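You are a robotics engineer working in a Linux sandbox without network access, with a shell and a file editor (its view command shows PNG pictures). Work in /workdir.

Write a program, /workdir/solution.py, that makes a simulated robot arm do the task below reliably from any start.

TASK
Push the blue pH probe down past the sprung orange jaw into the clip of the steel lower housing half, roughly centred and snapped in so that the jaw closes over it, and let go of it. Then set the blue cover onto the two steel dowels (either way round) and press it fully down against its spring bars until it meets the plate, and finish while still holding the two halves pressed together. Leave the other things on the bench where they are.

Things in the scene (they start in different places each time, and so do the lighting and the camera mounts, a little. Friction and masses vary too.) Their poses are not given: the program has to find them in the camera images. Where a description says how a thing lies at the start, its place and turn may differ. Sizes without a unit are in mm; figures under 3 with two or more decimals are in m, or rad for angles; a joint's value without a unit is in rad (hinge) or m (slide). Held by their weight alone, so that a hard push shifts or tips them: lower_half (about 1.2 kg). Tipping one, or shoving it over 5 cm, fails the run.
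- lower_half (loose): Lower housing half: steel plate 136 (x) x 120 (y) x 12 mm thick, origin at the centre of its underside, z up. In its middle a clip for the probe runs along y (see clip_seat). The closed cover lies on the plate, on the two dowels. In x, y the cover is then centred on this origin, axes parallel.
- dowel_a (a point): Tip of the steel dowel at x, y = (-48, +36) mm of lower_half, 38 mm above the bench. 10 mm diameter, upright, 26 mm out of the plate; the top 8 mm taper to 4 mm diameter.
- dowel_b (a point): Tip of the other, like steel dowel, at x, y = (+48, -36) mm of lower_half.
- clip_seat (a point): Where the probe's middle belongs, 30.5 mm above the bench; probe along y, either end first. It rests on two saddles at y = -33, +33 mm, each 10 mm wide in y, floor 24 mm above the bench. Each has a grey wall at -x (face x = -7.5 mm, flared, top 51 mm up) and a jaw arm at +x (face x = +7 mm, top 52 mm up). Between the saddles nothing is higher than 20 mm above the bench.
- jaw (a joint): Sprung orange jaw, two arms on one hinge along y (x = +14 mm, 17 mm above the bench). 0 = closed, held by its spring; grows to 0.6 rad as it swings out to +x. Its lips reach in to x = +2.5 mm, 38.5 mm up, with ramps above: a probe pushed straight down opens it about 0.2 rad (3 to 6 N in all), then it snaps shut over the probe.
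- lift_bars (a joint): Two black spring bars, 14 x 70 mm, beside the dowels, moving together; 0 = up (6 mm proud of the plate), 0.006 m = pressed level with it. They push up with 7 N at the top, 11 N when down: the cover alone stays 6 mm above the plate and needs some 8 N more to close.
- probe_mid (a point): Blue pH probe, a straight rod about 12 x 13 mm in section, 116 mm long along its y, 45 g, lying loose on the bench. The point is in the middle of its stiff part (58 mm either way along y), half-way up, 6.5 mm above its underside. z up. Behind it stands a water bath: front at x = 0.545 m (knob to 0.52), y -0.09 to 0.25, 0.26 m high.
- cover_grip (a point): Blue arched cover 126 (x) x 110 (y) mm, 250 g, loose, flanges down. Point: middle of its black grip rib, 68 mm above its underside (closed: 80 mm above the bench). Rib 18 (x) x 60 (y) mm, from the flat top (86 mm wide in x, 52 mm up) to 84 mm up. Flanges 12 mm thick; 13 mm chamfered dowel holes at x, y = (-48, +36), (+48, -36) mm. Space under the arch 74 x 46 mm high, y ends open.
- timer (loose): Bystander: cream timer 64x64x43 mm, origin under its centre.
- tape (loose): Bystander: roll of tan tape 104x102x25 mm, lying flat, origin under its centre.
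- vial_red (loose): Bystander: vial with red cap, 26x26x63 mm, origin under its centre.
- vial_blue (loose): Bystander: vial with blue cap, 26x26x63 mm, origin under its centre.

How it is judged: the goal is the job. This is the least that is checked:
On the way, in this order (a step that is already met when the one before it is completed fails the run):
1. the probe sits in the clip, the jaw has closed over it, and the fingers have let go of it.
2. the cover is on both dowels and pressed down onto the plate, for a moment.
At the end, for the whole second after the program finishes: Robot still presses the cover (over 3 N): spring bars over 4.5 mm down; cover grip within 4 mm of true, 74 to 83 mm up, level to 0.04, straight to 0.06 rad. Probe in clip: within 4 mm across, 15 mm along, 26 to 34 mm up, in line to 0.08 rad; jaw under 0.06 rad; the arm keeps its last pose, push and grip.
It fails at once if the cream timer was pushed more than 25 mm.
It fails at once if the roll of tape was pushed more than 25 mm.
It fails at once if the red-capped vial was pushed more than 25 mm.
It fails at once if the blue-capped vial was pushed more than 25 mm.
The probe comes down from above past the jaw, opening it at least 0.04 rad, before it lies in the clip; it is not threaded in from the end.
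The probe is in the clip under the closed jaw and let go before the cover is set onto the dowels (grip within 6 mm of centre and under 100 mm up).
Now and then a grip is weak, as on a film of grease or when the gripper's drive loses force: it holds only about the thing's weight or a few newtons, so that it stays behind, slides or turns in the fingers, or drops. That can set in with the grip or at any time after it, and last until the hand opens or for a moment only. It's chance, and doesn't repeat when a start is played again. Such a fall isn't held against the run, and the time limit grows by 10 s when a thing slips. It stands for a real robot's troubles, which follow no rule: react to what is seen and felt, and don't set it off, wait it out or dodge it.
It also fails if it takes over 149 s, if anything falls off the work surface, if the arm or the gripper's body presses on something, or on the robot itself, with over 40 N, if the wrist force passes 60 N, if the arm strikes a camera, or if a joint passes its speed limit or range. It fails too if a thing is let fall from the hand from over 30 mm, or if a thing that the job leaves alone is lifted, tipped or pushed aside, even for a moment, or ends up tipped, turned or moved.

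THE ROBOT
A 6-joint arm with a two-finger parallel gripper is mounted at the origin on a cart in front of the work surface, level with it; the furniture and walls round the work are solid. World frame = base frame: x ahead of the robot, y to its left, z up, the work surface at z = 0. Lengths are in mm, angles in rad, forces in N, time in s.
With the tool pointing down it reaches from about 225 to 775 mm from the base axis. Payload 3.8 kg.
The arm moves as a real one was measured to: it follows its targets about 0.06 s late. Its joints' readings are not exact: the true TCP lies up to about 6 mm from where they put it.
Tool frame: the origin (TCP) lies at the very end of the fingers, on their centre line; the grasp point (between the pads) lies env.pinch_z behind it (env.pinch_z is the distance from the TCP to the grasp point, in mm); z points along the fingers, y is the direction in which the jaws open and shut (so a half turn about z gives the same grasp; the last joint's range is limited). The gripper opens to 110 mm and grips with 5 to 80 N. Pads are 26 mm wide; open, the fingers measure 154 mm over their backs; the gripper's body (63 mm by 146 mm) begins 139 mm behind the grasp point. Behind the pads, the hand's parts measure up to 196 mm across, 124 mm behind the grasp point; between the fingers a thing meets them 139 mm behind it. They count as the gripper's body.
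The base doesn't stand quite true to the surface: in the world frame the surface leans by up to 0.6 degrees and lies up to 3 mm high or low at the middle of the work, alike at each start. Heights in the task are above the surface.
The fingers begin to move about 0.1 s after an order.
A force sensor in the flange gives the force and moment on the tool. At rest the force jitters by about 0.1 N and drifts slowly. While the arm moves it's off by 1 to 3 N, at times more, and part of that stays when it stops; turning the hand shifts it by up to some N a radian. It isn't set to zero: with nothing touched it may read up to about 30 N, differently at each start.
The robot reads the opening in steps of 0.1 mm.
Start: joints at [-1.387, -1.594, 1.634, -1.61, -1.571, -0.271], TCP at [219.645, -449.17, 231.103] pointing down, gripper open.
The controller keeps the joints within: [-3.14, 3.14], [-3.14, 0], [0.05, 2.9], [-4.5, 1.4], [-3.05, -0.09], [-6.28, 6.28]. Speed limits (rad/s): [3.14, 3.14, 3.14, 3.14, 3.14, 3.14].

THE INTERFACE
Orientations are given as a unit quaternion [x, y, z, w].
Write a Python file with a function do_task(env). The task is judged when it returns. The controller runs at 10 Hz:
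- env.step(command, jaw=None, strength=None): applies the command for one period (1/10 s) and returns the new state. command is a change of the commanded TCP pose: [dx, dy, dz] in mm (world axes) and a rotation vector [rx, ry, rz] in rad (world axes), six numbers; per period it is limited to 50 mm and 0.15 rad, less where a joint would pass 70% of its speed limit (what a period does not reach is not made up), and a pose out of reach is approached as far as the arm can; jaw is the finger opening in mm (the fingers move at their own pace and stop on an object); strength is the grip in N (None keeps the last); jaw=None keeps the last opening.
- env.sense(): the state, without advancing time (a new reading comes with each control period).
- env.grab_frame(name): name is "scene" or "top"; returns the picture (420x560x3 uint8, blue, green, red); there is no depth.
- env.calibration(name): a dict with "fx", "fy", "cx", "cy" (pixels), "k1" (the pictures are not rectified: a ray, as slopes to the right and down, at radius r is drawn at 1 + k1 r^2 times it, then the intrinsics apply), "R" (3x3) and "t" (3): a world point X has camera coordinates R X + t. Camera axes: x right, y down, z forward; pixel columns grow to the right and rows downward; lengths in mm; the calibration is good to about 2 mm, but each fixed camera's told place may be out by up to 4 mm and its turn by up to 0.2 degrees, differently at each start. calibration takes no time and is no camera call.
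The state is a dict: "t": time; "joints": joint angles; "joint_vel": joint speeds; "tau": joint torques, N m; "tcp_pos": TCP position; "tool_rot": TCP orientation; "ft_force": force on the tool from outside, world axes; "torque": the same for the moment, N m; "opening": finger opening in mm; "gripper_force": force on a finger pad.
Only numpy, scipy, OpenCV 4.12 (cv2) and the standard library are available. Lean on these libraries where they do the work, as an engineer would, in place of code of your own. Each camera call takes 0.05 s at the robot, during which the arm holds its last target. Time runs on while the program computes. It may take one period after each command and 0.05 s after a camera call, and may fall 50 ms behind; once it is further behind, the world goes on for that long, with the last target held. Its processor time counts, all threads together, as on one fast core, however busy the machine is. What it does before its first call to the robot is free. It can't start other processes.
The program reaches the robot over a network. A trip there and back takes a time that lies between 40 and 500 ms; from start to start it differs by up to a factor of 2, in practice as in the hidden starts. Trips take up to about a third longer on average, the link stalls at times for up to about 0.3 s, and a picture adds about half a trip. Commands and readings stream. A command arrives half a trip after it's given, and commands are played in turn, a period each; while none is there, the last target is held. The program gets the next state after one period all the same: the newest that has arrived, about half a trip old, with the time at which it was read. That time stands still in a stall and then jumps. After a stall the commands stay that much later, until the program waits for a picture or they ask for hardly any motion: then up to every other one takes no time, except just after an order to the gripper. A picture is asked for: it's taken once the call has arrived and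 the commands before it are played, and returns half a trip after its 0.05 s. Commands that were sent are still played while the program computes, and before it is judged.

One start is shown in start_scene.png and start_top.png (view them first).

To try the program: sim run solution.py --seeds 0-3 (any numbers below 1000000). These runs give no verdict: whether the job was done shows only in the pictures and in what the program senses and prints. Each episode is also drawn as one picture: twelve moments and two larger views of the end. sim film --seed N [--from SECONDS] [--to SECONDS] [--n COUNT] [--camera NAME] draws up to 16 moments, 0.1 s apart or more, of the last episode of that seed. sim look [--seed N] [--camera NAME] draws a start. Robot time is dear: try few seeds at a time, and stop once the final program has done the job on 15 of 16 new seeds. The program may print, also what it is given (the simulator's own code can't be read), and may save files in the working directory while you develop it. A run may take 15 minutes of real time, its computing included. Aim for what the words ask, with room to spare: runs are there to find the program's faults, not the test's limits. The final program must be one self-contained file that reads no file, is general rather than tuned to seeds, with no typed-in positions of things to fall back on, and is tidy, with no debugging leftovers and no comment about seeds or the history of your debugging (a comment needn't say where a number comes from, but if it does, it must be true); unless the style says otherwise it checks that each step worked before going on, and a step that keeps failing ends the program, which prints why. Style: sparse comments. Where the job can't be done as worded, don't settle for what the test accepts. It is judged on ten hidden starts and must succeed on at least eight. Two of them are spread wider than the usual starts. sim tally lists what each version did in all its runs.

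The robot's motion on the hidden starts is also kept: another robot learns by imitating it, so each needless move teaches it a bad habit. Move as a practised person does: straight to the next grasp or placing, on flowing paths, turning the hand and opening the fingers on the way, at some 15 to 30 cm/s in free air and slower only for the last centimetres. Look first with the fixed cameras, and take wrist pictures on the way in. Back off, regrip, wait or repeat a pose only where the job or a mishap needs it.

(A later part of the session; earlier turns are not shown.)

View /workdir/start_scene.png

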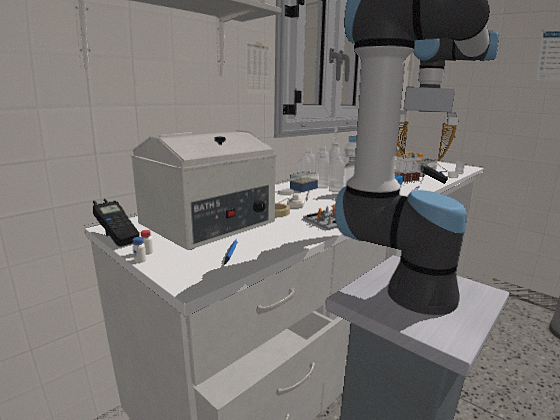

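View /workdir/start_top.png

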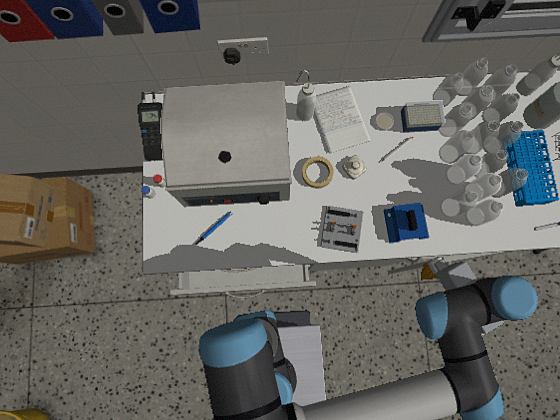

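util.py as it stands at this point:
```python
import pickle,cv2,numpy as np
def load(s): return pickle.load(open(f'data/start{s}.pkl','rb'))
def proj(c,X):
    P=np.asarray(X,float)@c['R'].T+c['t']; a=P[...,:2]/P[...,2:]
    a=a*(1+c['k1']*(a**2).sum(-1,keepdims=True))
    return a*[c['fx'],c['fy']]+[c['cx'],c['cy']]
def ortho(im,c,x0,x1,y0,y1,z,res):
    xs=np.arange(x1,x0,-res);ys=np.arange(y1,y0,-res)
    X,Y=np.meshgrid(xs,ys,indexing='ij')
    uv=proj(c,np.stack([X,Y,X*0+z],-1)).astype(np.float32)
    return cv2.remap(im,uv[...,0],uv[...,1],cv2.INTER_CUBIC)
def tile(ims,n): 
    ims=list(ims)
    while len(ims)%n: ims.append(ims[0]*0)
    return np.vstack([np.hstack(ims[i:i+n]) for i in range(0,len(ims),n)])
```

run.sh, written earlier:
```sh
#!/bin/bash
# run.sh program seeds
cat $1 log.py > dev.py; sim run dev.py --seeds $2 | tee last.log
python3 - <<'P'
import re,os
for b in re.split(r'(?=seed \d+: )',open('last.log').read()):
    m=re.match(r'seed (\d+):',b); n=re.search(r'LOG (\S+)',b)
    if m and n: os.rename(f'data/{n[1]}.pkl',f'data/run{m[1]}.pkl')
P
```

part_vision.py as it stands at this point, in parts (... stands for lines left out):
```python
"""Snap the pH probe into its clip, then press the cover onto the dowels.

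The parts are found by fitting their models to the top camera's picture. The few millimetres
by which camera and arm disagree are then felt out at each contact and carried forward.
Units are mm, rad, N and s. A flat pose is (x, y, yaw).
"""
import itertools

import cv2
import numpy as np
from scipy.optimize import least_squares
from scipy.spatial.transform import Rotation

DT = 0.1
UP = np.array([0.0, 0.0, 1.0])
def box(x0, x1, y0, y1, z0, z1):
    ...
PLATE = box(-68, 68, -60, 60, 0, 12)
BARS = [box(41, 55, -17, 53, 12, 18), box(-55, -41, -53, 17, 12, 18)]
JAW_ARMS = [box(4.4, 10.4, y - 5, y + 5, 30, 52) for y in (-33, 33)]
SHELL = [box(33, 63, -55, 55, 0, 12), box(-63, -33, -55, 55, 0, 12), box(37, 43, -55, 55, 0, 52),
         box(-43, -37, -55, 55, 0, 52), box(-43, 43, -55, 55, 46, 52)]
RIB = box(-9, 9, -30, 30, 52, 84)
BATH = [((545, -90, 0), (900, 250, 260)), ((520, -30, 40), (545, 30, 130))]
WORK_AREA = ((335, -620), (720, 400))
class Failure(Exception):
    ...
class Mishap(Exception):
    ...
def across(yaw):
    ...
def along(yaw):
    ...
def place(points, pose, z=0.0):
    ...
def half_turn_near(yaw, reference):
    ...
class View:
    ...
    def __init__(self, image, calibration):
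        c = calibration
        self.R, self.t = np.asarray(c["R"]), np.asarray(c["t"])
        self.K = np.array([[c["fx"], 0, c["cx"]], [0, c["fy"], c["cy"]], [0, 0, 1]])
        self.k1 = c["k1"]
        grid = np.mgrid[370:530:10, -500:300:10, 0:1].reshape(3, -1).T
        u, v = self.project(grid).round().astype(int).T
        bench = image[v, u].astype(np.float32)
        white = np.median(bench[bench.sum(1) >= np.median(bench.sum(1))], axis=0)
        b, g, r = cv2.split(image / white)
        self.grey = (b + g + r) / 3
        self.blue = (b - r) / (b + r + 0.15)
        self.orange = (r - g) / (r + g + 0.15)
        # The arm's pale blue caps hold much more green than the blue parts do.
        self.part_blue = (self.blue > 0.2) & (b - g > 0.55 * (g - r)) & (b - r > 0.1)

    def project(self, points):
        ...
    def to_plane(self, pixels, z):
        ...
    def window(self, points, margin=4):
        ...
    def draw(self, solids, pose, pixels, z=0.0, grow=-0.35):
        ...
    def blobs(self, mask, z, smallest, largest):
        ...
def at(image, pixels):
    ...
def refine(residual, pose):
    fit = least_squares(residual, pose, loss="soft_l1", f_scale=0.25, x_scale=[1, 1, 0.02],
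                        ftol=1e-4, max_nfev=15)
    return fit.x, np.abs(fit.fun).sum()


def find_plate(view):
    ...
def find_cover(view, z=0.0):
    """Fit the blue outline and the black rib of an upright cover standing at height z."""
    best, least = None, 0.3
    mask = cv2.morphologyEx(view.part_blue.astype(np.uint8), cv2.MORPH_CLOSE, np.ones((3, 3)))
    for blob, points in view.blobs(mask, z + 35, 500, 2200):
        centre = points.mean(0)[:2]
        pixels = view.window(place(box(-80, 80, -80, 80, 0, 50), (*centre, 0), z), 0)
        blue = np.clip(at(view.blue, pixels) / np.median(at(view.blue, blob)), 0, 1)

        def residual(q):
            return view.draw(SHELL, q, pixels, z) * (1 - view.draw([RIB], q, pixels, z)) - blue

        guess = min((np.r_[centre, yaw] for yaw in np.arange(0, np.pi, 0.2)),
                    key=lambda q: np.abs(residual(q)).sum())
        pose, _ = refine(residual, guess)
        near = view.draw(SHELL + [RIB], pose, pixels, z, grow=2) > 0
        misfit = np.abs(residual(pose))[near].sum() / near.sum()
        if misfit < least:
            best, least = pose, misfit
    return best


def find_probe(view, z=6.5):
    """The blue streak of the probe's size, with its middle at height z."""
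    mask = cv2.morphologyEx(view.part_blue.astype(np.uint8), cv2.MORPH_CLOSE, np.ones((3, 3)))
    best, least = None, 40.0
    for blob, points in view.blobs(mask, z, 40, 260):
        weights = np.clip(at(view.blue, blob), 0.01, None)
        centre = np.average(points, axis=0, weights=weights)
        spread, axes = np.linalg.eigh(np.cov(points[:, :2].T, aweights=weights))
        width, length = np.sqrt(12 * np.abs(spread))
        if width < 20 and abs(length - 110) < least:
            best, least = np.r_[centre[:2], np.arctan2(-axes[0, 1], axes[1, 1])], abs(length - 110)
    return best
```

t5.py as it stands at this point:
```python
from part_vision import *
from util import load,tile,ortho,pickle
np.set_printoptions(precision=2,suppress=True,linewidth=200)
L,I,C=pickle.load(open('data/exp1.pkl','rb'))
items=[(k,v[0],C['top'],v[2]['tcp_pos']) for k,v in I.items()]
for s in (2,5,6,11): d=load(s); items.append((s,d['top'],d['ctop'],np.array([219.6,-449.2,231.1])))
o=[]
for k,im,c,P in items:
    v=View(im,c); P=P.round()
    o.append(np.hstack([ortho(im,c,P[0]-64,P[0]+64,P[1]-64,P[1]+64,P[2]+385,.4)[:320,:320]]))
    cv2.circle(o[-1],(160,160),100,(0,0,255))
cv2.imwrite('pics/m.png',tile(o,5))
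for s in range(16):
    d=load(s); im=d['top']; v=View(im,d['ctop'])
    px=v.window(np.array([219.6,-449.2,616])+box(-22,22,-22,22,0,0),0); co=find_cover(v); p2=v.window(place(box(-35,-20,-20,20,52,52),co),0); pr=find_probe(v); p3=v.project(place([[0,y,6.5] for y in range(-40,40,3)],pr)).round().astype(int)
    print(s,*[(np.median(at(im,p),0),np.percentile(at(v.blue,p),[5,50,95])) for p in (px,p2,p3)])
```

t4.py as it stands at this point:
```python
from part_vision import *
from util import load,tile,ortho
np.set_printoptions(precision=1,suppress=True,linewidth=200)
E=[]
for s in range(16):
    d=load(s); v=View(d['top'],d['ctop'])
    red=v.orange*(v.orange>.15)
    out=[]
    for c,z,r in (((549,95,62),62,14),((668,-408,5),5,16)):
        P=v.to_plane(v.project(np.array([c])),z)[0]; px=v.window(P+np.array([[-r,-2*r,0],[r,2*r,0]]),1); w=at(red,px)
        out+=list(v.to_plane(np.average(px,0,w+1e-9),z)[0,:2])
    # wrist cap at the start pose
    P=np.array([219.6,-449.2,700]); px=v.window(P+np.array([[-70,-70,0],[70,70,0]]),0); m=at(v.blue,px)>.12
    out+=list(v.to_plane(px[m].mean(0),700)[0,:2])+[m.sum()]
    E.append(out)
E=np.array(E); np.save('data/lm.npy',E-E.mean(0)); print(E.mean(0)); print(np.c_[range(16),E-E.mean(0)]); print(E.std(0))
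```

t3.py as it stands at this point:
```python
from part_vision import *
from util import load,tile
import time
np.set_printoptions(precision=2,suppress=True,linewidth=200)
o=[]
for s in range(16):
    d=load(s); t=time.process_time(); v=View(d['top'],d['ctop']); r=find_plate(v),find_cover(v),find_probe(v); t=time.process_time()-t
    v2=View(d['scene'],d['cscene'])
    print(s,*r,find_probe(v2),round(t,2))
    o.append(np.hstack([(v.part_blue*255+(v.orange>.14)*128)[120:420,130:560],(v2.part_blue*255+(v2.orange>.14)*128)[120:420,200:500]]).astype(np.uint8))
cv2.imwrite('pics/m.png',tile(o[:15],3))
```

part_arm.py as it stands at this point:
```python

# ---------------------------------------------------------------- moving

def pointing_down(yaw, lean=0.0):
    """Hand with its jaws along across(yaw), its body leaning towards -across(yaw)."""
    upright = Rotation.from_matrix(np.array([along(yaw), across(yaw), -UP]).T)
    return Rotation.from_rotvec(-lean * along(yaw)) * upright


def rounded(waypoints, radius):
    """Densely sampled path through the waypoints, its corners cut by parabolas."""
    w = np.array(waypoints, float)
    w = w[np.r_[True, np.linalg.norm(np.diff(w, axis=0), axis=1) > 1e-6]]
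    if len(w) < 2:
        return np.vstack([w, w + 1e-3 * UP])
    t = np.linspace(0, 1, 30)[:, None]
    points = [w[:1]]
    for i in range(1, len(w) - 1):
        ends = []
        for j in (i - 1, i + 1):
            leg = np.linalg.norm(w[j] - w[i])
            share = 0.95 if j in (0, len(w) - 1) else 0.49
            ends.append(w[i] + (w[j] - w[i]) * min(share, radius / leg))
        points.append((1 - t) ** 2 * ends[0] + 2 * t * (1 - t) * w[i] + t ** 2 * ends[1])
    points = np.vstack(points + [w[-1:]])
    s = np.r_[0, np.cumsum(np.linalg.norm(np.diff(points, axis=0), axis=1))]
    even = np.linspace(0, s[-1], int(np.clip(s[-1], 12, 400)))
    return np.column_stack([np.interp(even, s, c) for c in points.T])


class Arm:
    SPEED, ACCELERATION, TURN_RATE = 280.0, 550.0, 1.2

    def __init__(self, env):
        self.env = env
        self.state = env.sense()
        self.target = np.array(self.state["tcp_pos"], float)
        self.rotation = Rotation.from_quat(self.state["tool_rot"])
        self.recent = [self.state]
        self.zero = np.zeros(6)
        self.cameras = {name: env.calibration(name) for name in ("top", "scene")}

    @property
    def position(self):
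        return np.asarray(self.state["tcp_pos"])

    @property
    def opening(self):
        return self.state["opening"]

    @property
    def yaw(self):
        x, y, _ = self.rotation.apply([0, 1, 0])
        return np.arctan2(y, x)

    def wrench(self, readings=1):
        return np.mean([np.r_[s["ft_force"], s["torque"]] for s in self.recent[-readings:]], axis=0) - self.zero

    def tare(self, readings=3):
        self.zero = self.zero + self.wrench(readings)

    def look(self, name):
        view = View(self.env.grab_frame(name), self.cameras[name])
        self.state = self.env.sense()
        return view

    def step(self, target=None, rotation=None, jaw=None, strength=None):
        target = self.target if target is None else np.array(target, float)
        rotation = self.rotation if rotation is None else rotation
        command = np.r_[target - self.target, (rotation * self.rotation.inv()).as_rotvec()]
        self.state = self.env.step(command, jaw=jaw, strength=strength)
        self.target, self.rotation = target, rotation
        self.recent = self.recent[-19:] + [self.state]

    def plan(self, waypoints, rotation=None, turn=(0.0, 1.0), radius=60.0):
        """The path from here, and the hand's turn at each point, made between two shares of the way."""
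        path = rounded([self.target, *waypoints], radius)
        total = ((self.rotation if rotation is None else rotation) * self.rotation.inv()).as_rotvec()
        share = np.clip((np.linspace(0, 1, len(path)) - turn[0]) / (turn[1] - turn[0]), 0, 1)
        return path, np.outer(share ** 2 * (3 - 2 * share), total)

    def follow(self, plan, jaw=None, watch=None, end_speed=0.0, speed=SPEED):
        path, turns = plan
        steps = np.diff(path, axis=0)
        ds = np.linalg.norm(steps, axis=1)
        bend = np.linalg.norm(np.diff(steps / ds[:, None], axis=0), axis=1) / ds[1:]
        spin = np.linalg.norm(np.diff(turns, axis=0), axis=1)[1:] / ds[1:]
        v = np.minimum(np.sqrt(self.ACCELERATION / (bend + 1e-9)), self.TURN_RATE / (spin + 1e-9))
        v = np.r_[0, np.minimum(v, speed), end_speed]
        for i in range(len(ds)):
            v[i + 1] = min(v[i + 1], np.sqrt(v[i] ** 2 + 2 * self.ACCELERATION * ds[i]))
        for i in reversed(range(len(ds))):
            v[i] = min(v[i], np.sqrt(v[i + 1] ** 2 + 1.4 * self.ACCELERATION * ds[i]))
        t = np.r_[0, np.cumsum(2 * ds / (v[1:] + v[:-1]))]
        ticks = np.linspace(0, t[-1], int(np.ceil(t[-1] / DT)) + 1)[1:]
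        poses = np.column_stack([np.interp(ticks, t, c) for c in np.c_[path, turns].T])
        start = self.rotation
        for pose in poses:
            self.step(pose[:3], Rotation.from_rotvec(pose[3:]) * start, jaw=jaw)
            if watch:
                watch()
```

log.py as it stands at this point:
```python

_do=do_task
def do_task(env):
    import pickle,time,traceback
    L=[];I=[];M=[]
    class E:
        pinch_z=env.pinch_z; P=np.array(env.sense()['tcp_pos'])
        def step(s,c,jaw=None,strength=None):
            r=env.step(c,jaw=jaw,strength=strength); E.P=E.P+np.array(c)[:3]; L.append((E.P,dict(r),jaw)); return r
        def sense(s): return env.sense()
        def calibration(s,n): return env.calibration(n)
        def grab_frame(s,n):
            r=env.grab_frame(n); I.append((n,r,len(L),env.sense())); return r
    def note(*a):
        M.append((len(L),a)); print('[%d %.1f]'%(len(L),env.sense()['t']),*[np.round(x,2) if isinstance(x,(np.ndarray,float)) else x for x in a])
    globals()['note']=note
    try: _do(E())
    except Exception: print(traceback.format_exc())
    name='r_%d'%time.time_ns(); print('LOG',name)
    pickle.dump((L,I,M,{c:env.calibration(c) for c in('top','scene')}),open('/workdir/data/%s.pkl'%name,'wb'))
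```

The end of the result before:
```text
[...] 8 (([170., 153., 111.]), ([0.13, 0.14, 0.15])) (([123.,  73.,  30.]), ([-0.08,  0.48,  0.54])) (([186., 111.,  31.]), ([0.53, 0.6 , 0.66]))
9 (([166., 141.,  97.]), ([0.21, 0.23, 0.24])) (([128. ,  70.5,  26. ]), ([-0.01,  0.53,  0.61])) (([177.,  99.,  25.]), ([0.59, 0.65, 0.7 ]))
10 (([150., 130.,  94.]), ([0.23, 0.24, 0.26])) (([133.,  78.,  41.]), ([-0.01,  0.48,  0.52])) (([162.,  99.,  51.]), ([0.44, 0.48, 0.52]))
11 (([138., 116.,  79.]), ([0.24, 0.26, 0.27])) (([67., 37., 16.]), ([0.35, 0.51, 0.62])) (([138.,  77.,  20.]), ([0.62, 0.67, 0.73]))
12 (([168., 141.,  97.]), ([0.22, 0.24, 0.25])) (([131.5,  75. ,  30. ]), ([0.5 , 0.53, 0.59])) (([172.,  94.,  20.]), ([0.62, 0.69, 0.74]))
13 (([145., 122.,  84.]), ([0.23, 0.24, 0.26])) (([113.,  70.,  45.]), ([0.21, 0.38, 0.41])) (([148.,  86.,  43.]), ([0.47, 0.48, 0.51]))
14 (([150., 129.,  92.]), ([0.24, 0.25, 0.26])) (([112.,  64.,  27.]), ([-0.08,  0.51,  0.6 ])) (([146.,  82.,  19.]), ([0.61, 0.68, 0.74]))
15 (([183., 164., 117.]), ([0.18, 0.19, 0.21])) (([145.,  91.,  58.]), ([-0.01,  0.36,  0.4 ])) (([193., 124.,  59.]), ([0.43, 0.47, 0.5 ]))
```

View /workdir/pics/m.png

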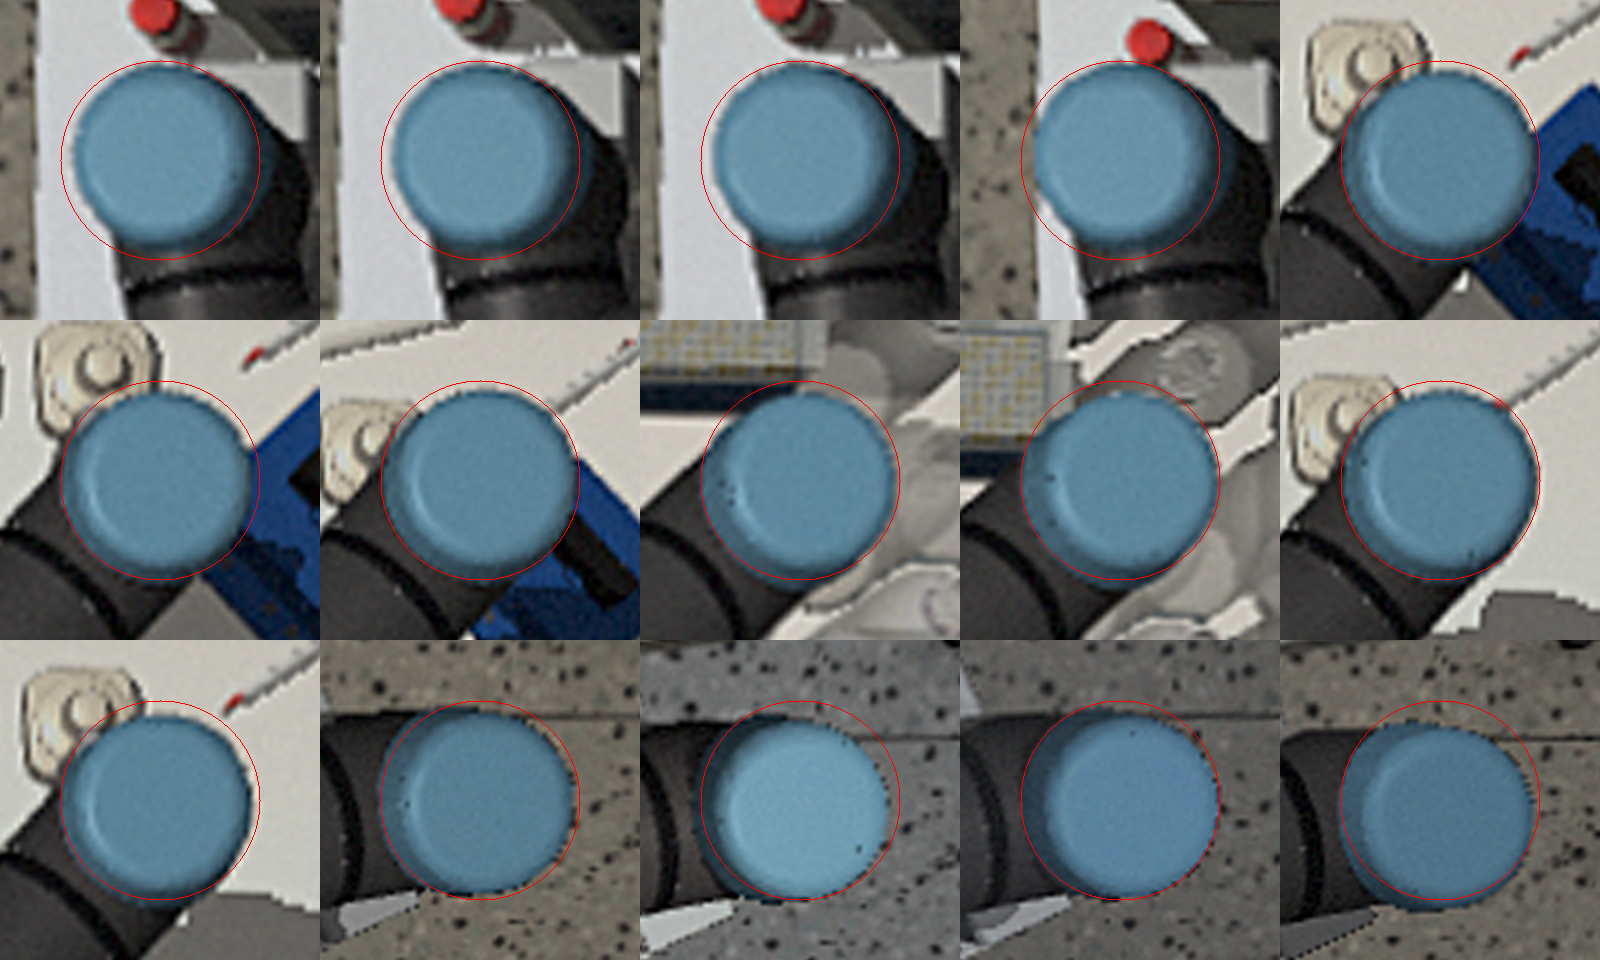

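```bash
cd /workdir; python3 - <<'E'
s=open('part_vision.py').read()
s=s.replace('''        # The arm's pale blue caps hold much more green than the blue parts do.
        self.part_blue = (self.blue > 0.2) & (b - g > 0.55 * (g - r)) & (b - r > 0.1)
''','''        mask = (self.blue > 0.2) & (b - r > 0.1)
        self.blue_mask = cv2.morphologyEx(mask.astype(np.uint8), cv2.MORPH_CLOSE, np.ones((3, 3)))
''')
s=s.replace('''    mask = cv2.morphologyEx(view.part_blue.astype(np.uint8), cv2.MORPH_CLOSE, np.ones((3, 3)))
''','').replace('view.blobs(mask,','view.blobs(view.blue_mask,')
s=s.replace('''BATH = [''','''WRIST_CAP = np.array([[r * np.cos(a), r * np.sin(a), z] for r, z in ((34, 394), (38, 368))
                      for a in np.arange(24) * np.pi / 12])
BATH = [''')
s=s.replace("x_scale=[1, 1, 0.02],","x_scale=[1, 1, 0.02][:len(pose)],")
s+='''
def find_hand(view, tcp):
    """Where the camera sees the upright hand, from the pale blue cap on top of the wrist."""
    middle = view.window(box(-15, 15, -15, 15, 390, 390) + tcp, 0)
    pixels = view.window(WRIST_CAP + tcp, 8)
    level = np.median(at(view.blue, middle)) if len(middle) else 0
    if level < 0.07:
        return None
    blue = at(view.blue, pixels) / level
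    cap = np.clip(np.minimum(blue - 0.2, 1.7 - blue) / 0.4, 0, 1)
    xy, misfit = refine(lambda q: view.draw([WRIST_CAP], (*q, 0), pixels, tcp[2], 0) - cap, tcp[:2])
    return xy if misfit < 0.15 * len(pixels) and np.linalg.norm(xy - tcp[:2]) < 15 else None

'''
open('part_vision.py','w').write(s)
E
cat > t6.py <<'E'
from part_vision import *
import part_vision as pv
from util import load,tile,ortho,pickle
np.set_printoptions(precision=2,suppress=True,linewidth=200)
L,I,C=pickle.load(open('data/exp1.pkl','rb'))
items=[(k,v[0],C['top'],v[2]['tcp_pos']) for k,v in I.items()]
for s in range(16): d=load(s); items.append((s,d['top'],d['ctop'],np.array([219.6,-449.2,231.1])))
r0=pv.refine; keep=[]
def rf(res,p):
    x,m=r0(res,p); keep.append((res(x),m)); return x,m
pv.refine=rf
o=[];A=[];lm=np.load('data/lm.npy')
for k,im,c,P in items:
    v=View(im,c); h=find_hand(v,P); px=v.window(WRIST_CAP+P,8); sh=px.max(0)-px.min(0)+1
    print(k,h-P[:2],round(keep[-1][1]/len(px),3), lm[k][:4] if isinstance(k,int) else ''); A.append(h-P[:2])
    o.append(cv2.resize((128+127*keep[-1][0]).astype(np.uint8).reshape(sh).T,(240,240),interpolation=0))
print(np.mean(A[-16:],0),np.std(A[-16:]-lm[:,2:4],0))
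cv2.imwrite('pics/m.png',tile(o,7))
E
python3 t6.py
```

View /workdir/pics/m.png

```text
hover [ 2.01 -1.84] 0.033 
touch [ 0.85 -1.8 ] 0.033 
grip [ 1.96 -1.99] 0.034 
lift [ 2.33 -1.98] 0.034 
clip [-0.24 -1.57] 0.042 
in [-0.97 -1.07] 0.042 
out [-0.15 -1.86] 0.042 
cov [-0.82 -1.15] 0.062 
covlift [-0.65 -1.83] 0.045 
covhover [ 0.16 -1.73] 0.027 
end [-1.54 -0.01] 0.026 
0 [-0.57  0.78] 0.044 [ 3.2  -0.92  2.51 -1.29]
1 [-4.29  5.09] 0.037 [-3.3   3.25 -2.79  4.53]
2 [-0.47  0.34] 0.035 [ 3.73  0.52  3.87 -0.04]
3 [-1.49 -2.92] 0.04 [-0.71 -3.55  1.93 -5.13]
4 [-6.52  3.8 ] 0.038 [-4.8  -0.89 -6.44 -0.23]
5 [-3.53  2.19] 0.036 [-1.09 -1.75 -2.2  -0.55]
6 [-1.65 -2.01] 0.034 [ 1.03 -0.78  2.46 -2.93]
7 [-2.26  0.44] 0.042 [ 1.35 -0.2   3.07  0.22]
8 [-3.37 -1.01] 0.035 [-0.5  -2.56 -1.27 -1.3 ]
9 [1.82 2.43] 0.037 [5.88 0.21 4.71 0.37]
10 [-2.52  1.71] 0.037 [ 0.36 -0.06 -0.75  1.88]
11 [-6.28  0.06] 0.045 [-5.51 -2.29 -6.2  -1.15]
12 [-4.64  3.21] 0.038 [ 0.5   1.46 -0.66  0.7 ]
13 [-2.44  0.53] 0.035 [ 2.17  0.71  2.25 -1.37]
14 [-3.16  4.2 ] 0.04 [-1.67  4.28  0.04  4.18]
15 [-2.13  1.5 ] 0.036 [-0.63  2.57 -0.53  2.1 ]
[-2.72  1.27] [1.53 1.24]
```

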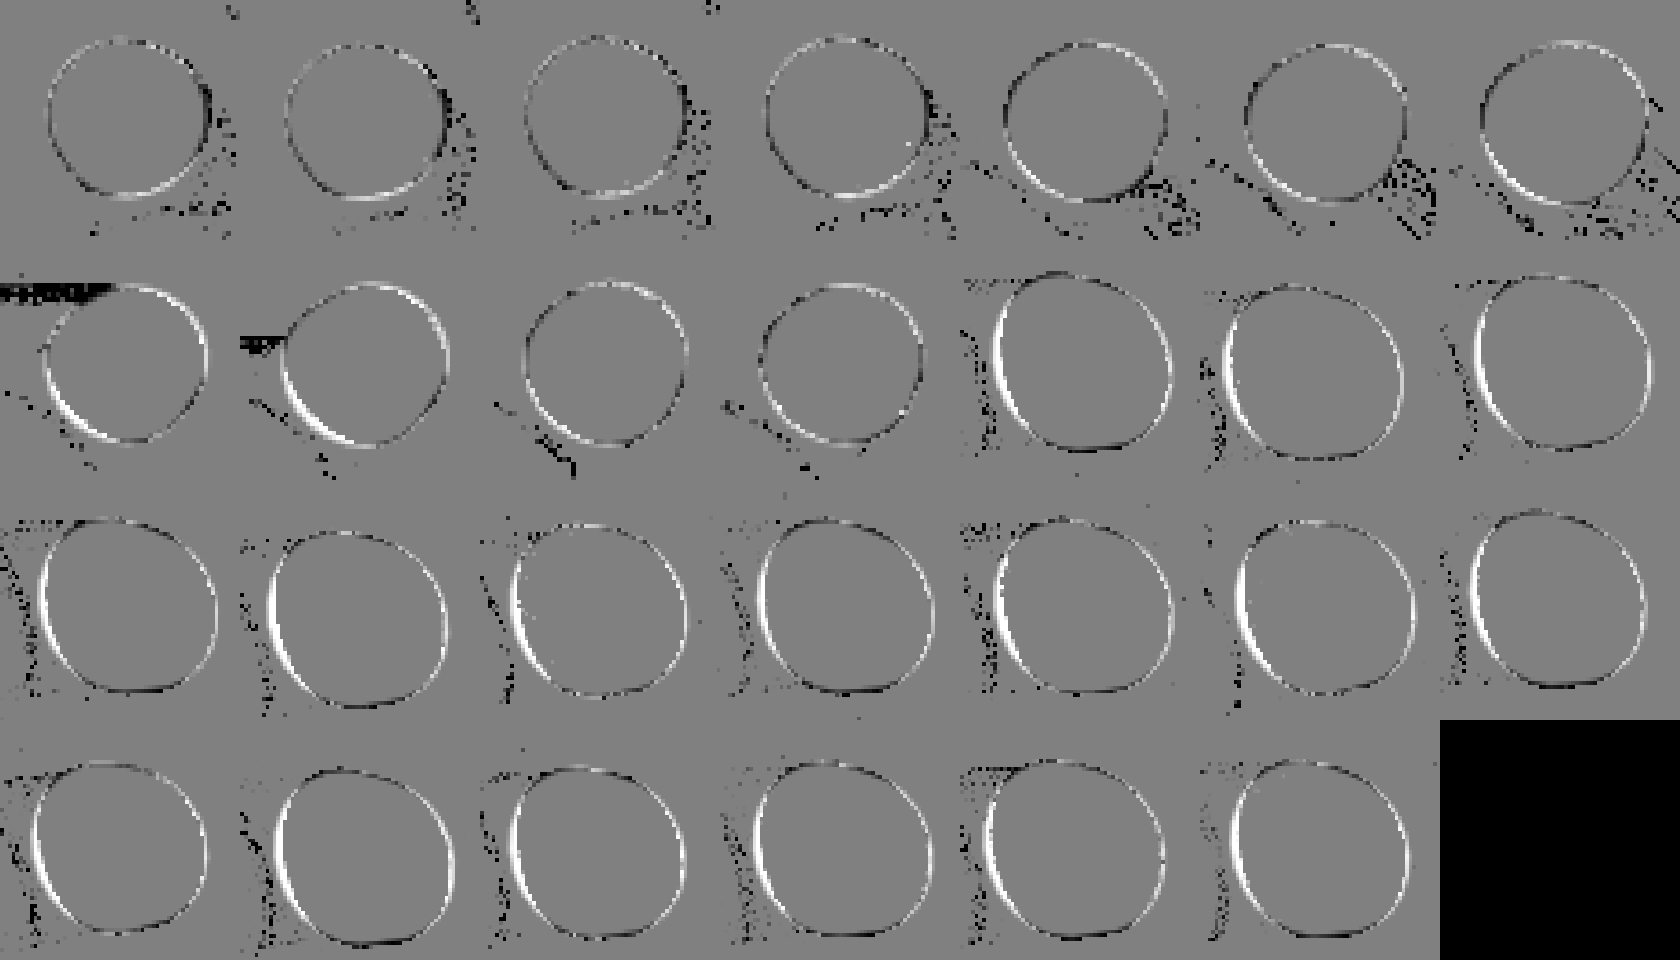

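```bash
cd /workdir; cat > part_arm.py <<'E'

# ---------------------------------------------------------------- moving

def pointing_down(yaw, lean=0.0):
    """Hand with its jaws along across(yaw), its body leaning towards -across(yaw)."""
    upright = Rotation.from_matrix(np.array([along(yaw), across(yaw), -UP]).T)
    return Rotation.from_rotvec(-lean * along(yaw)) * upright


def hand_outline(opening):
    """Points on the fingers, body and flange, in the tool frame."""
    finger = opening / 2
    slices = [(d, 14, finger + 5 + 0.27 * d) for d in range(30, 140, 20)]
    slices += [(143, 20, finger + 43), (158, 32, 73), (195, 32, 73), (235, 32, 73), (270, 40, 40)]
    rim = [p for p in itertools.product(np.linspace(-1, 1, 9), repeat=2) if np.abs(p).max() == 1]
    return np.array([(u * x, v * y, -depth) for depth, x, y in slices for u, v in rim])


def bath_clearance(outline, positions, rotations):
    points = outline @ rotations.as_matrix().reshape(-1, 3, 3).transpose(0, 2, 1) + np.reshape(positions, (-1, 1, 3))
    gaps = [np.maximum(np.subtract(low, points), points - high) for low, high in BATH]
    return min((np.linalg.norm(np.maximum(g, 0), axis=-1) + np.minimum(g.max(-1), 0)).min() for g in gaps)


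def rounded(waypoints, radii):
    """Evenly sampled path through the waypoints, its corners cut by parabolas."""
    w = np.array(waypoints, float)
    t = np.linspace(0, 1, 30)[:, None]
    points = [w[:1]]
    for i, radius in enumerate(radii, 1):
        ends = []
        for j in (i - 1, i + 1):
            share = 0.95 if j in (0, len(w) - 1) else radius / (radius + radii[j - 1])
            ends.append(w[i] + (w[j] - w[i]) * min(share, radius / (np.linalg.norm(w[j] - w[i]) + 1e-9)))
        points.append((1 - t) ** 2 * ends[0] + 2 * t * (1 - t) * w[i] + t ** 2 * ends[1])
    points = np.vstack(points + [w[-1:]])
    s = np.r_[0, np.cumsum(np.linalg.norm(np.diff(points, axis=0), axis=1))]
    even = np.linspace(0, s[-1], int(np.clip(s[-1], 12, 400)))
    return np.column_stack([np.interp(even, s, c) for c in points.T])


class Arm:
    SPEED, ACCELERATION, TURN_RATE = 280.0, 550.0, 1.3
    STIFFNESS = 22.0

    def __init__(self, env):
        self.env = env
        self.cameras = {name: env.calibration(name) for name in ("top", "scene")}
        self.state = env.sense()
        self.target = np.array(self.state["tcp_pos"], float)
        self.rotation = Rotation.from_quat(self.state["tool_rot"])
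        self.forces = deque([self.state["ft_force"]], maxlen=3)
        self.zero = np.zeros(3)

    @property
    def position(self):
        return np.asarray(self.state["tcp_pos"])

    @property
    def opening(self):
        return self.state["opening"]

    @property
    def force(self):
        return self.state["ft_force"] - self.zero

    @property
    def time(self):
        return self.state["t"]

    def look(self):
        view = View(self.env.grab_frame("top"), self.cameras["top"])
        self.state = self.env.sense()
        return view

    def step(self, target=None, rotation=None, jaw=None, strength=None):
        target = self.target if target is None else np.array(target, float)
        rotation = self.rotation if rotation is None else rotation
        command = np.r_[target - self.target, (rotation * self.rotation.inv()).as_rotvec()]
        self.state = self.env.step(command, jaw=jaw, strength=strength)
        self.target, self.rotation = target, rotation
        self.forces.append(self.state["ft_force"])

    def hold(self, seconds, **grip):
        for _ in range(round(seconds / DT)):
            self.step(**grip)

    def plan(self, waypoints, rotation=None, radii=None, turn=(0.0, 1.0)):
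        """The path from here, and the hand's turn at each point, made between two shares of the way."""
        path = rounded([self.target, *waypoints], radii or [40.0] * (len(waypoints) - 1))
        total = ((self.rotation if rotation is None else rotation) * self.rotation.inv()).as_rotvec()
        share = np.clip((np.linspace(0, 1, len(path)) - turn[0]) / (turn[1] - turn[0]), 0, 1)
        return path, np.outer(share ** 2 * (3 - 2 * share), total)

    def travel(self, goal, rotation, height, outline, radius=60.0, **options):
        """Draw back along the fingers to `height`, cross over clear of the bath and go down to the goal."""
        def backed_off(position, hand):
            back = -hand.apply(UP)
            return position + back * max(height - position[2], 0) / back[2]

        start, end = backed_off(self.target, self.rotation), backed_off(goal, rotation)
        lift = [start] if start[2] > self.target[2] + 1 else []
        drop = [end] if end[2] > goal[2] + 1 else []
        detours = [[]]
        for x in (460, 440, 410):
            line = [np.r_[min(x, p[0]), p[1:]] for p in np.linspace(start, end, 9)]
            detours += [[p] for p in line[2:7]] + [[line[1], line[7]]]
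        detours.sort(key=lambda via: np.linalg.norm(np.diff([start, *via, end], axis=0), axis=1).sum())
        wanted = min(15, bath_clearance(outline, goal, rotation) - 1,
                     bath_clearance(outline, self.target, self.rotation) - 1)
        best, widest = None, -np.inf
        for via in detours:
            legs = np.linalg.norm(np.diff([self.target, start, *via, end, goal], axis=0), axis=1)
            turn = (0.9 * legs[0] / legs.sum(), 1 - 0.8 * legs[-1] / legs.sum())
            radii = [radius] * len(lift) + [150.0] * len(via) + [radius] * len(drop)
            path, turns = self.plan(lift + via + drop + [goal], rotation, radii, turn)
            gap = bath_clearance(outline, path[::10], Rotation.from_rotvec(turns[::10]) * self.rotation)
            if gap > widest:
                best, widest = (path, turns), gap
            if gap >= wanted:
                break
        note('route', len(via), float(widest), float(wanted))
        self.follow(best, **options)

    def follow(self, plan, jaw=None, watch=None, end_speed=0.0):
        """Run a planned path; if `watch` raises a Mishap, brake on the path first."""
        path, turns = plan
        steps = np.diff(path, axis=0)
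        ds = np.linalg.norm(steps, axis=1) + 1e-9
        bend = np.linalg.norm(np.diff(steps / ds[:, None], axis=0), axis=1) / ds[1:]
        spin = np.linalg.norm(np.diff(turns, axis=0), axis=1)[1:] / ds[1:]
        v = np.minimum(np.sqrt(self.ACCELERATION / (bend + 1e-9)), self.TURN_RATE / (spin + 1e-9))
        v = np.r_[0, np.minimum(v, self.SPEED), end_speed]
        for i in range(len(ds)):
            v[i + 1] = min(v[i + 1], np.sqrt(v[i] ** 2 + 2 * self.ACCELERATION * ds[i]))
        for i in reversed(range(len(ds))):
            v[i] = min(v[i], np.sqrt(v[i + 1] ** 2 + 1.4 * self.ACCELERATION * ds[i]))
        times = np.r_[0, np.cumsum(2 * ds / (v[1:] + v[:-1]))]
        start = self.rotation

        def go(t):
            pose = [np.interp(t, times, c) for c in np.c_[path, turns].T]
            self.step(pose[:3], Rotation.from_rotvec(pose[3:]) * start, jaw=jaw)

        for t in np.linspace(0, times[-1], int(np.ceil(times[-1] / DT)) + 1)[1:]:
            go(t)
            try:
                if watch:
                    watch()
            except Mishap:
                for more in np.cumsum([0.75, 0.5, 0.25]):
                    go(t + more * DT)
                raise

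    def feel_down(self, floor):
        """Start of a slow descent: zero the force once the fast move before it has died away."""
        top, arrived = self.target[2], 0
        while arrived < 3:
            self.creep(2.2, floor)
            arrived += self.position[2] < top + 1.5
        self.zero = np.median(self.forces, axis=0)

    def creep(self, lead, floor, axes=(), slack=(-1.0, 1.0)):
        """One step down, giving way along `axes` to any side force outside `slack`.

        Readings come late, so the target never gets more than `lead` below the last place read:
        that bounds the force at a contact, however slow the link is.
        """
        target = self.target.copy()
        room = lead - (self.position[2] - target[2])
        if room > lead:
            room = lead
        target[2] = max(target[2] - max(room, 0) * 0.35, min(floor, target[2]))
        for axis in axes:
            side = self.force @ axis
            excess = side - np.clip(side, *slack)
            shift = (self.position - target) @ axis + 0.15 * excess
            if shift * excess > 0:
                target += axis * np.clip(shift, -0.5, 0.5)
        self.step(target)

    def press(self, floor, rule, axes=(), slack=(-1.0, 1.0), watch=None):
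        """Creep down until stopped (True) or at the floor (False).

        rule(z, force) gives the lead, the force not to push beyond, and how long to bear with no headway.
        """
        mark, since = self.position[2], self.time
        while True:
            z, force = self.position[2], self.force[2]
            lead, limit, patience = rule(z, force)
            if z < mark - 0.4:
                mark, since = z, self.time
            if force >= limit and self.time - since >= patience:
                return True
            if self.time - since > 1.5 + patience or z < floor + 0.1:
                return z > floor + 1.5
            self.creep(lead if force < limit else 0, floor, axes, slack)
            if watch:
                watch()

    def touch(self, floor):
        """Lower the open fingertips onto what is below, and lift them just off it. Returns its height."""
        self.feel_down(floor)

        def rule(z, force):
            return 2.5, (-np.inf if self.state["gripper_force"] > 0.5 else 4.0), 0

        if not self.press(floor, rule):
            raise Mishap("the fingertips met nothing")
        z = self.position[2] + max(self.force[2], 0) / 40
        self.step(np.r_[self.target[:2], z + 0.5])
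        return z

E
cat > part_job.py <<'E'

# ---------------------------------------------------------------- the job

class Job:
    PROBE_OPENING, COVER_OPENING = 28.0, 44.0
    ATTEMPTS = 5

    def __init__(self, env):
        self.arm = Arm(env)
        self.plate = self.cover = self.probe = None
        self.offset = np.zeros(3)   # the arm's reading of a place, less the camera's
        self.bench = 0.0            # the arm's reading of the bench's height
        self.probe_rest = None      # a free spot on the bench
        self.sight_is_stale = False

    def run(self):
        self.survey()
        self.retry("seating the probe", self.seat_probe)
        self.retry("closing the cover", self.close_cover)

    def retry(self, name, action):
        for _ in range(self.ATTEMPTS):
            try:
                return action()
            except Mishap as mishap:
                print(f"{name}: {mishap}")
                self.sight_is_stale = True
        raise Failure(f"{name} failed {self.ATTEMPTS} times")

    def survey(self):
        for _ in range(3):
            view = self.arm.look()
            self.plate, self.cover, self.probe = find_plate(view), find_cover(view), find_probe(view)
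            missing = [name for name in ("plate", "cover", "probe") if getattr(self, name) is None]
            if not missing:
                note(self.plate, self.cover, self.probe)
                self.probe_rest = self.probe
                self.register_hand(view)
                return
        raise Failure(f"cannot see the {' or the '.join(missing)}")

    def register_hand(self, view):
        seen = find_hand(view, self.arm.position)
        if seen is not None:
            self.offset[:2] = self.arm.position[:2] - seen
        note('offset', seen is not None, self.offset)

    def look_again(self):
        """Draw the hand back out of the camera's way and take a new picture."""
        arm = self.arm
        aside = np.array([240, np.copysign(220, arm.target[1]), 150])
        arm.hold(0.3, jaw=max(arm.opening, self.PROBE_OPENING))
        arm.travel(aside, pointing_down(self.hand_yaw), 125, hand_outline(self.COVER_OPENING))
        view = arm.look()
        plate = find_plate(view)
        if plate is not None:
            self.plate = plate
        self.sight_is_stale = False
        return view

    @property
    def hand_yaw(self):
        return half_turn_near(self.plate[2], 0)

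    def spot(self, pose, height):
        """The arm's coordinates of a place seen by the camera, at a height above the bench."""
        return np.r_[pose[:2], self.bench + height] + self.offset

    def on_plate(self, pose):
        """A pose's x, y and turn in the plate's frame."""
        d = np.r_[pose[:2] - self.plate[:2], 0]
        return d @ across(self.plate[2]), d @ along(self.plate[2]), half_turn_near(pose[2] - self.plate[2], 0)

    def holding(self, name, low, high, since):
        """A check that the fingers still have the part, once they have had time to close."""
        def check():
            if self.arm.time > since and not low < self.arm.opening < high:
                raise Mishap(f"the {name} is not in the fingers")
        return check

    # ------------------------------------------------------------ probe

    def seat_probe(self):
        if self.sight_is_stale:
            view = self.look_again()
            self.probe = find_probe(view)
            if self.probe is None:
                raise Mishap("the probe is not in sight")
            x, y, _ = self.on_plate(self.probe)
            note('probe again', self.probe, x, y)
            if abs(x) < 75 and abs(y) < 75:
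                self.probe = find_probe(view, 36)
                x, y, turn = self.on_plate(self.probe)
                if abs(x) < 6 and abs(y) < 12 and abs(turn) < 0.1:
                    return self.push_probe_home()
                self.move_probe_to_bench()
        reach, watch = self.grasp_probe(self.probe, 11)
        self.bench = self.touched
        self.insert_probe(reach, watch)

    def grasp_probe(self, pose, clear_above):
        """Grip the probe with the fingertips just off what it lies on, leaning clear of the bath if need be.

        Returns how far its underside is beyond the fingertips, and a check that it is still held.
        """
        arm = self.arm
        yaw = half_turn_near(pose[2], self.hand_yaw)
        outline = hand_outline(self.PROBE_OPENING)
        centre = np.r_[pose[:2], 6.5] + self.offset
        leans = sorted(np.linspace(-0.48, 0.48, 33), key=abs)
        gaps = np.array([bath_clearance(outline, centre, pointing_down(yaw, lean)) for lean in leans])
        lean = leans[np.argmax(gaps >= min(9, gaps.max() - 1))]
        tilt = abs(np.sin(lean))
        low_tip = (self.PROBE_OPENING / 2 + 3) * tilt
        goal = np.r_[centre[:2], clear_above + low_tip] + 2 * np.sin(lean) * across(yaw)
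        note('lean', float(lean), float(gaps.max()))
        arm.travel(goal, pointing_down(yaw, lean), 95, outline, jaw=self.PROBE_OPENING, end_speed=10)
        note('touch')
        self.touched = arm.touch(floor=-12) - low_tip
        note('bench', self.touched)
        # A leaning hand sinks as it closes, to keep its lower fingertip at the bench.
        if tilt > 0.05:
            for jaw in np.linspace(self.PROBE_OPENING, 13, 6)[1:]:
                arm.step(arm.target - UP * 1.3 * tilt, jaw=jaw, strength=20)
        arm.hold(0.5, jaw=0, strength=20)
        return arm.target[2] - self.touched, self.holding("probe", 6, 18, arm.time + 1.0)

    def move_probe_to_bench(self):
        """Take a probe that fell across the plate back to where it first lay."""
        arm = self.arm
        posts = place([(x, y, 0) for x in (-12, 8) for y in (-33, 33)] + [(-48, 36, 0), (48, -36, 0)], self.plate)

        def room(shift):
            tips = place([(x, shift + y, 0) for x in (-16, -8, 8, 16) for y in (-12, 0, 12)], self.probe)
            return min(np.linalg.norm(tips[:, None] - posts, axis=-1).min(), 14) - 0.05 * abs(shift)

        shift = max(range(-36, 37, 4), key=room)
        grip = self.probe + shift * along(self.probe[2])
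        _, watch = self.grasp_probe(grip, self.bench + 40)
        self.lay_probe_down(self.bench + 30, watch)

    def lay_probe_down(self, clear_above, watch):
        arm = self.arm
        yaw = half_turn_near(self.probe_rest[2], self.hand_yaw)
        goal = np.array([440, np.clip(self.probe_rest[1], 30, 150), clear_above])
        arm.travel(goal, pointing_down(yaw), 95, hand_outline(12), watch=watch, end_speed=10)
        arm.feel_down(self.bench - 5)
        arm.press(self.bench - 5, lambda z, force: (2.5, 5.0, 0))
        arm.step(arm.position + 0.3 * UP)
        raise Mishap("the probe was put back on the bench")

    def insert_probe(self, reach, watch):
        arm = self.arm
        side = across(self.plate[2])
        outline = np.vstack([hand_outline(12), box(-92, 92, -6, 6, 0, 0)])
        arm.travel(self.spot(self.plate, 59 + reach), pointing_down(self.hand_yaw), 95, outline, watch=watch)
        self.register_hand(arm.look())
        watch()
        arm.zero = np.array(arm.state["ft_force"])
        level = self.bench + reach
        jaw_felt = False

        def rule(z, force):
            nonlocal jaw_felt
            underside = z - level
            jaw_felt |= underside > 30 and force > 1.5
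            if underside > 46:
                return 3.2, 9.0, 0.9
            return (4.5, 20.0, 1.2) if underside > 31 else (2.8, 13.0, 0)

        for shift in (-0.5, -8, 8):
            goal = self.spot(self.plate, 0) + shift * side
            goal[2] = arm.target[2] - 2 if shift == -0.5 else arm.position[2] + 3
            arm.follow(arm.plan([np.r_[arm.target[:2], goal[2]], goal], radii=[2.0]), end_speed=8)
            note('insert', shift)
            stopped = arm.press(level + 17, rule, [side], (-3.0, 0.5), watch)
            underside = arm.position[2] - level
            note('inserted', stopped, underside, jaw_felt, arm.force, (arm.position - self.spot(self.plate, 0)) @ side)
            if underside < 46:
                break
        if underside > 31 or not jaw_felt:
            print("the probe does not enter the clip")
            self.lay_probe_down(level + 8, watch)
        self.offset += side * ((arm.position - self.spot(self.plate, 0)) @ side)
        arm.step(np.r_[arm.target[:2], arm.position[2] + 0.3], jaw=20)
        arm.hold(0.2)
        if stopped:
            self.bench += underside - 24
        else:
            raise Mishap("the probe slid up in the fingers")

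    def push_probe_home(self):
        """Push a probe that lies in the mouth of the clip down with the closed fingertips."""
        arm = self.arm
        side = across(self.plate[2])
        arm.travel(self.spot(self.plate, 68), pointing_down(self.hand_yaw), 95, hand_outline(12), jaw=0)
        self.register_hand(arm.look())
        arm.zero = np.array(arm.state["ft_force"])
        arm.follow(arm.plan([self.spot(self.plate, 64) - side]), end_speed=8)
        stopped = arm.press(self.bench + 29, lambda z, force: (3.0, 15.0, 1.0 if z > self.bench + 42 else 0))
        top = arm.position[2] - self.bench
        note('pushed', stopped, top)
        arm.step(arm.position + 0.5 * UP)
        if not stopped or top > 42:
            raise Mishap("the probe did not go home")

    # ------------------------------------------------------------ cover

    def close_cover(self):
        arm = self.arm
        resting, doubt = 0.0, 4.0
        if self.sight_is_stale:
            view = self.look_again()
            self.cover = find_cover(view)
            if self.cover is not None and np.linalg.norm(self.cover[:2] - self.plate[:2]) < 135:
                self.cover, resting, doubt = find_cover(view, 18), 18.0, 22.0
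            if self.cover is None:
                raise Mishap("no upright cover is in sight")
            note('cover again', self.cover, self.on_plate(self.cover))
        yaw = half_turn_near(self.cover[2], self.hand_yaw)
        arm.travel(self.spot(self.cover, 52 + resting + doubt), pointing_down(yaw), 112 + resting,
                   hand_outline(self.COVER_OPENING), jaw=self.COVER_OPENING, end_speed=10)
        # With the fingertips on its top, the cover is pressed even if the grip is poor.
        note('touch')
        top = arm.touch(floor=self.bench + 44)
        note('cover top', top - 52, self.bench)
        if top > self.bench + 52 + resting + doubt + 3:
            raise Mishap("the fingers missed the cover's rib")
        if not resting:
            self.bench = (self.bench + top - 52) / 2
        arm.hold(0.5, jaw=0, strength=20)
        watch = self.holding("cover", 12, 24, arm.time + 1.0)
        x, y, turn = self.on_plate(self.cover)
        if np.hypot(x, y) > 5 or abs(turn) > 0.08 or top > self.bench + 52 + 26:
            arm.travel(self.spot(self.plate, 52 + 43), pointing_down(self.hand_yaw), 52 + 85,
                       hand_outline(18), radius=45, watch=watch, end_speed=10)
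        self.lower_cover(watch)

    def lower_cover(self, watch):
        arm = self.arm
        level = self.bench + 52
        axes = [across(self.plate[2]), along(self.plate[2])]
        floor = level + 6

        def rule(z, force):
            underside = z - level
            if underside > 33:
                return 2.6, 9.0, 0.9
            return (6.0 if force < 3 and underside > 18 else 2.0), 16.0, (0.9 if underside > 16 else 0)

        arm.feel_down(floor)
        centre = arm.target.copy()
        for shift in [(0, 6), (0, -6), (6, 0), (-6, 0), (6, 6), (-6, -6), (6, -6), (-6, 6), None]:
            note('lower')
            stopped = arm.press(floor, rule, axes, watch=watch)
            note('lowered', stopped, arm.position[2] - level, arm.force, (arm.position - centre) @ np.transpose(axes))
            if arm.position[2] > level + 16:
                # The cover may have slid down in the fingers: ease the grip so that they follow it.
                arm.step(strength=5)
                stopped = arm.press(floor, lambda z, force: (2.6, 16.0, 0.9 if z > level + 16 else 0), axes, watch=watch)
                arm.step(strength=20)
                note('eased', stopped, arm.position[2] - level, arm.force)
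            if arm.position[2] <= level + 16 or shift is None:
                break
            clear = level + 42
            arm.follow(arm.plan([np.r_[arm.target[:2], clear], np.r_[(centre + np.dot(shift, axes))[:2], clear]],
                                radii=[2.0]), watch=watch)
        if not stopped or arm.position[2] > level + 16:
            raise Failure("the cover does not go onto the dowels")
        self.hold_pressed(20.0)
        watch()

    def hold_pressed(self, force):
        arm = self.arm
        for _ in range(4):
            arm.step(np.r_[arm.target[:2], arm.position[2] - (force - 0.3 * arm.force[2]) / (0.7 * arm.STIFFNESS)])
            until = arm.time + 1.0
            while arm.time < until:
                arm.step()
            note('held', arm.force, arm.position[2] - self.bench - 52)
            if abs(arm.force[2] - force) < 6:
                return
        raise Failure("the pressing force does not settle")


def do_task(env):
    try:
        Job(env).run()
    except Failure as failure:
        print(f"Stopped: {failure}.")
    else:
        print("The probe is in its clip and the cover is held closed.")
E
sed -i 's/^import itertools/import itertools\nfrom collections import deque/' part_vision.py
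sed -i 's/(force - 0.3 \* arm.force\[2\]) \/ (0.7 \* arm.STIFFNESS)/arm.force[2] \/ arm.STIFFNESS - (force - arm.force[2]) \/ 16/' part_job.py
cat > go.sh <<'E'
#!/bin/bash
cat part_vision.py part_arm.py part_job.py $2 > x.py; ./run.sh x.py $1
E
chmod +x go.sh; sed -i 's/^_do=do_task/np.set_printoptions(suppress=True)\n_do=do_task/' log.py; ./go.sh 9,11,13
```

```text
seed 9: ran (44.37 s, 0.06 s of it while the program computed)
  peaks (forces smoothed over 0.04 s; joint_speed as a share of its limit): {'wrist_N': 28.64, 'joint_speed': 0.47}
  printed:
    [0 0.7] [ 442.99 -300.06    0.19] [ 511.93 -460.02    0.73] [412.69 277.34  -0.71]
    [0 0.7] offset True [-1.78 -2.42  0.  ]
    [0 0.7] lean 0.0 120.77
    [0 0.7] route 0 57.82 15.0
    [38 4.6] touch
    [72 8.0] bench 5.71
    [77 8.5] route 2 39.54 15.0
    [112 13.0] offset True [-1.66  0.32  0.  ]
    [114 13.2] insert -0.5
    [218 23.6] inserted True 24.13 True [-3.24  3.41 15.83] -0.0
    [221 23.9] route 0 168.94 15.0
    [244 26.1] touch
    [270 28.7] cover top 6.8 5.85
    [275 29.3] route 0 168.91 15.0
    [305 32.2] lower
    [394 41.1] lowered True 12.39 [-3.74  3.36 17.4 ] [ 0.84 -0.01]
    [407 42.5] held [-3.47  3.26 17.86] 12.36
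    The probe is in its clip and the cover is held closed.
    LOG r_1799214596677128275
seed 11: ran (36.88 s, 0.06 s of it while the program computed)
  peaks (forces smoothed over 0.04 s; joint_speed as a share of its limit): {'wrist_N': 28.93, 'joint_speed': 0.48}
  printed:
    [0 0.5] [ 453.68 -221.96   -0.33] [ 456.92 -472.44    0.39] [391.08 155.5    0.28]
    [0 0.5] offset True [ 6.33 -0.03  0.  ]
    [0 0.5] lean 0.0 133.94
    [0 0.5] route 0 68.59 15.0
    [34 3.7] touch
    [62 6.7] bench 5.54
    [67 7.2] route 1 25.83 15.0
    [95 10.7] offset True [7.2 2.1 0. ]
    [97 10.9] insert -0.5
    [176 18.8] inserted True 23.67 True [-4.35  3.63 18.39] 0.58
    [179 19.0] route 0 117.03 15.0
    [206 21.8] touch
    [222 23.3] cover top 7.15 5.22
    [227 23.8] route 0 117.96 15.0
    [258 27.0] lower
    [329 34.1] lowered True 12.31 [-4.76  3.1  17.6 ] [0.29 0.12]
    [340 35.2] held [-4.12  3.42 18.64] 12.27
    The probe is in its clip and the cover is held closed.
    LOG r_1799214589893727107
seed 13: ran (45.12 s, 0.05 s of it while the program computed)
  peaks (forces smoothed over 0.04 s; joint_speed as a share of its limit): {'wrist_N': 28.11, 'joint_speed': 0.47}
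  printed:
    [0 0.7] [ 541.82 -169.14   -0.17] [ 418.28 -386.78    1.67] [422.61 313.37  -0.74]
    [0 0.7] offset True [ 2.49 -0.5   0.  ]
    [0 0.7] lean 0.0 122.52
    [0 0.7] route 1 52.65 15.0
    [39 4.6] touch
    [73 8.0] bench 5.68
    [78 8.5] route 2 -11.08 -11.02
    [114 13.1] offset True [1.03 2.44 0.  ]
    [117 13.4] insert -0.5
    [222 23.9] inserted True 23.23 True [-4.24  2.45 17.31] 1.11
    [225 24.2] route 0 44.49 15.0
    [253 26.9] touch
    [273 29.0] cover top 6.86 4.91
    [278 29.5] route 0 44.4 15.0
    [313 33.0] lower
    [403 42.0] lowered True 11.94 [-4.06  2.71 17.05] [ 0.53 -0.03]
    [415 43.2] held [-2.71  1.9  16.13] 11.94
    The probe is in its clip and the cover is held closed.
    LOG r_1799214594927907538
seed 9 drawn, picture: /workdir/pics/film_23_9.png
seed 11 drawn, picture: /workdir/pics/film_23_11.png
seed 13 drawn, picture: /workdir/pics/film_23_13.png
3 run
```

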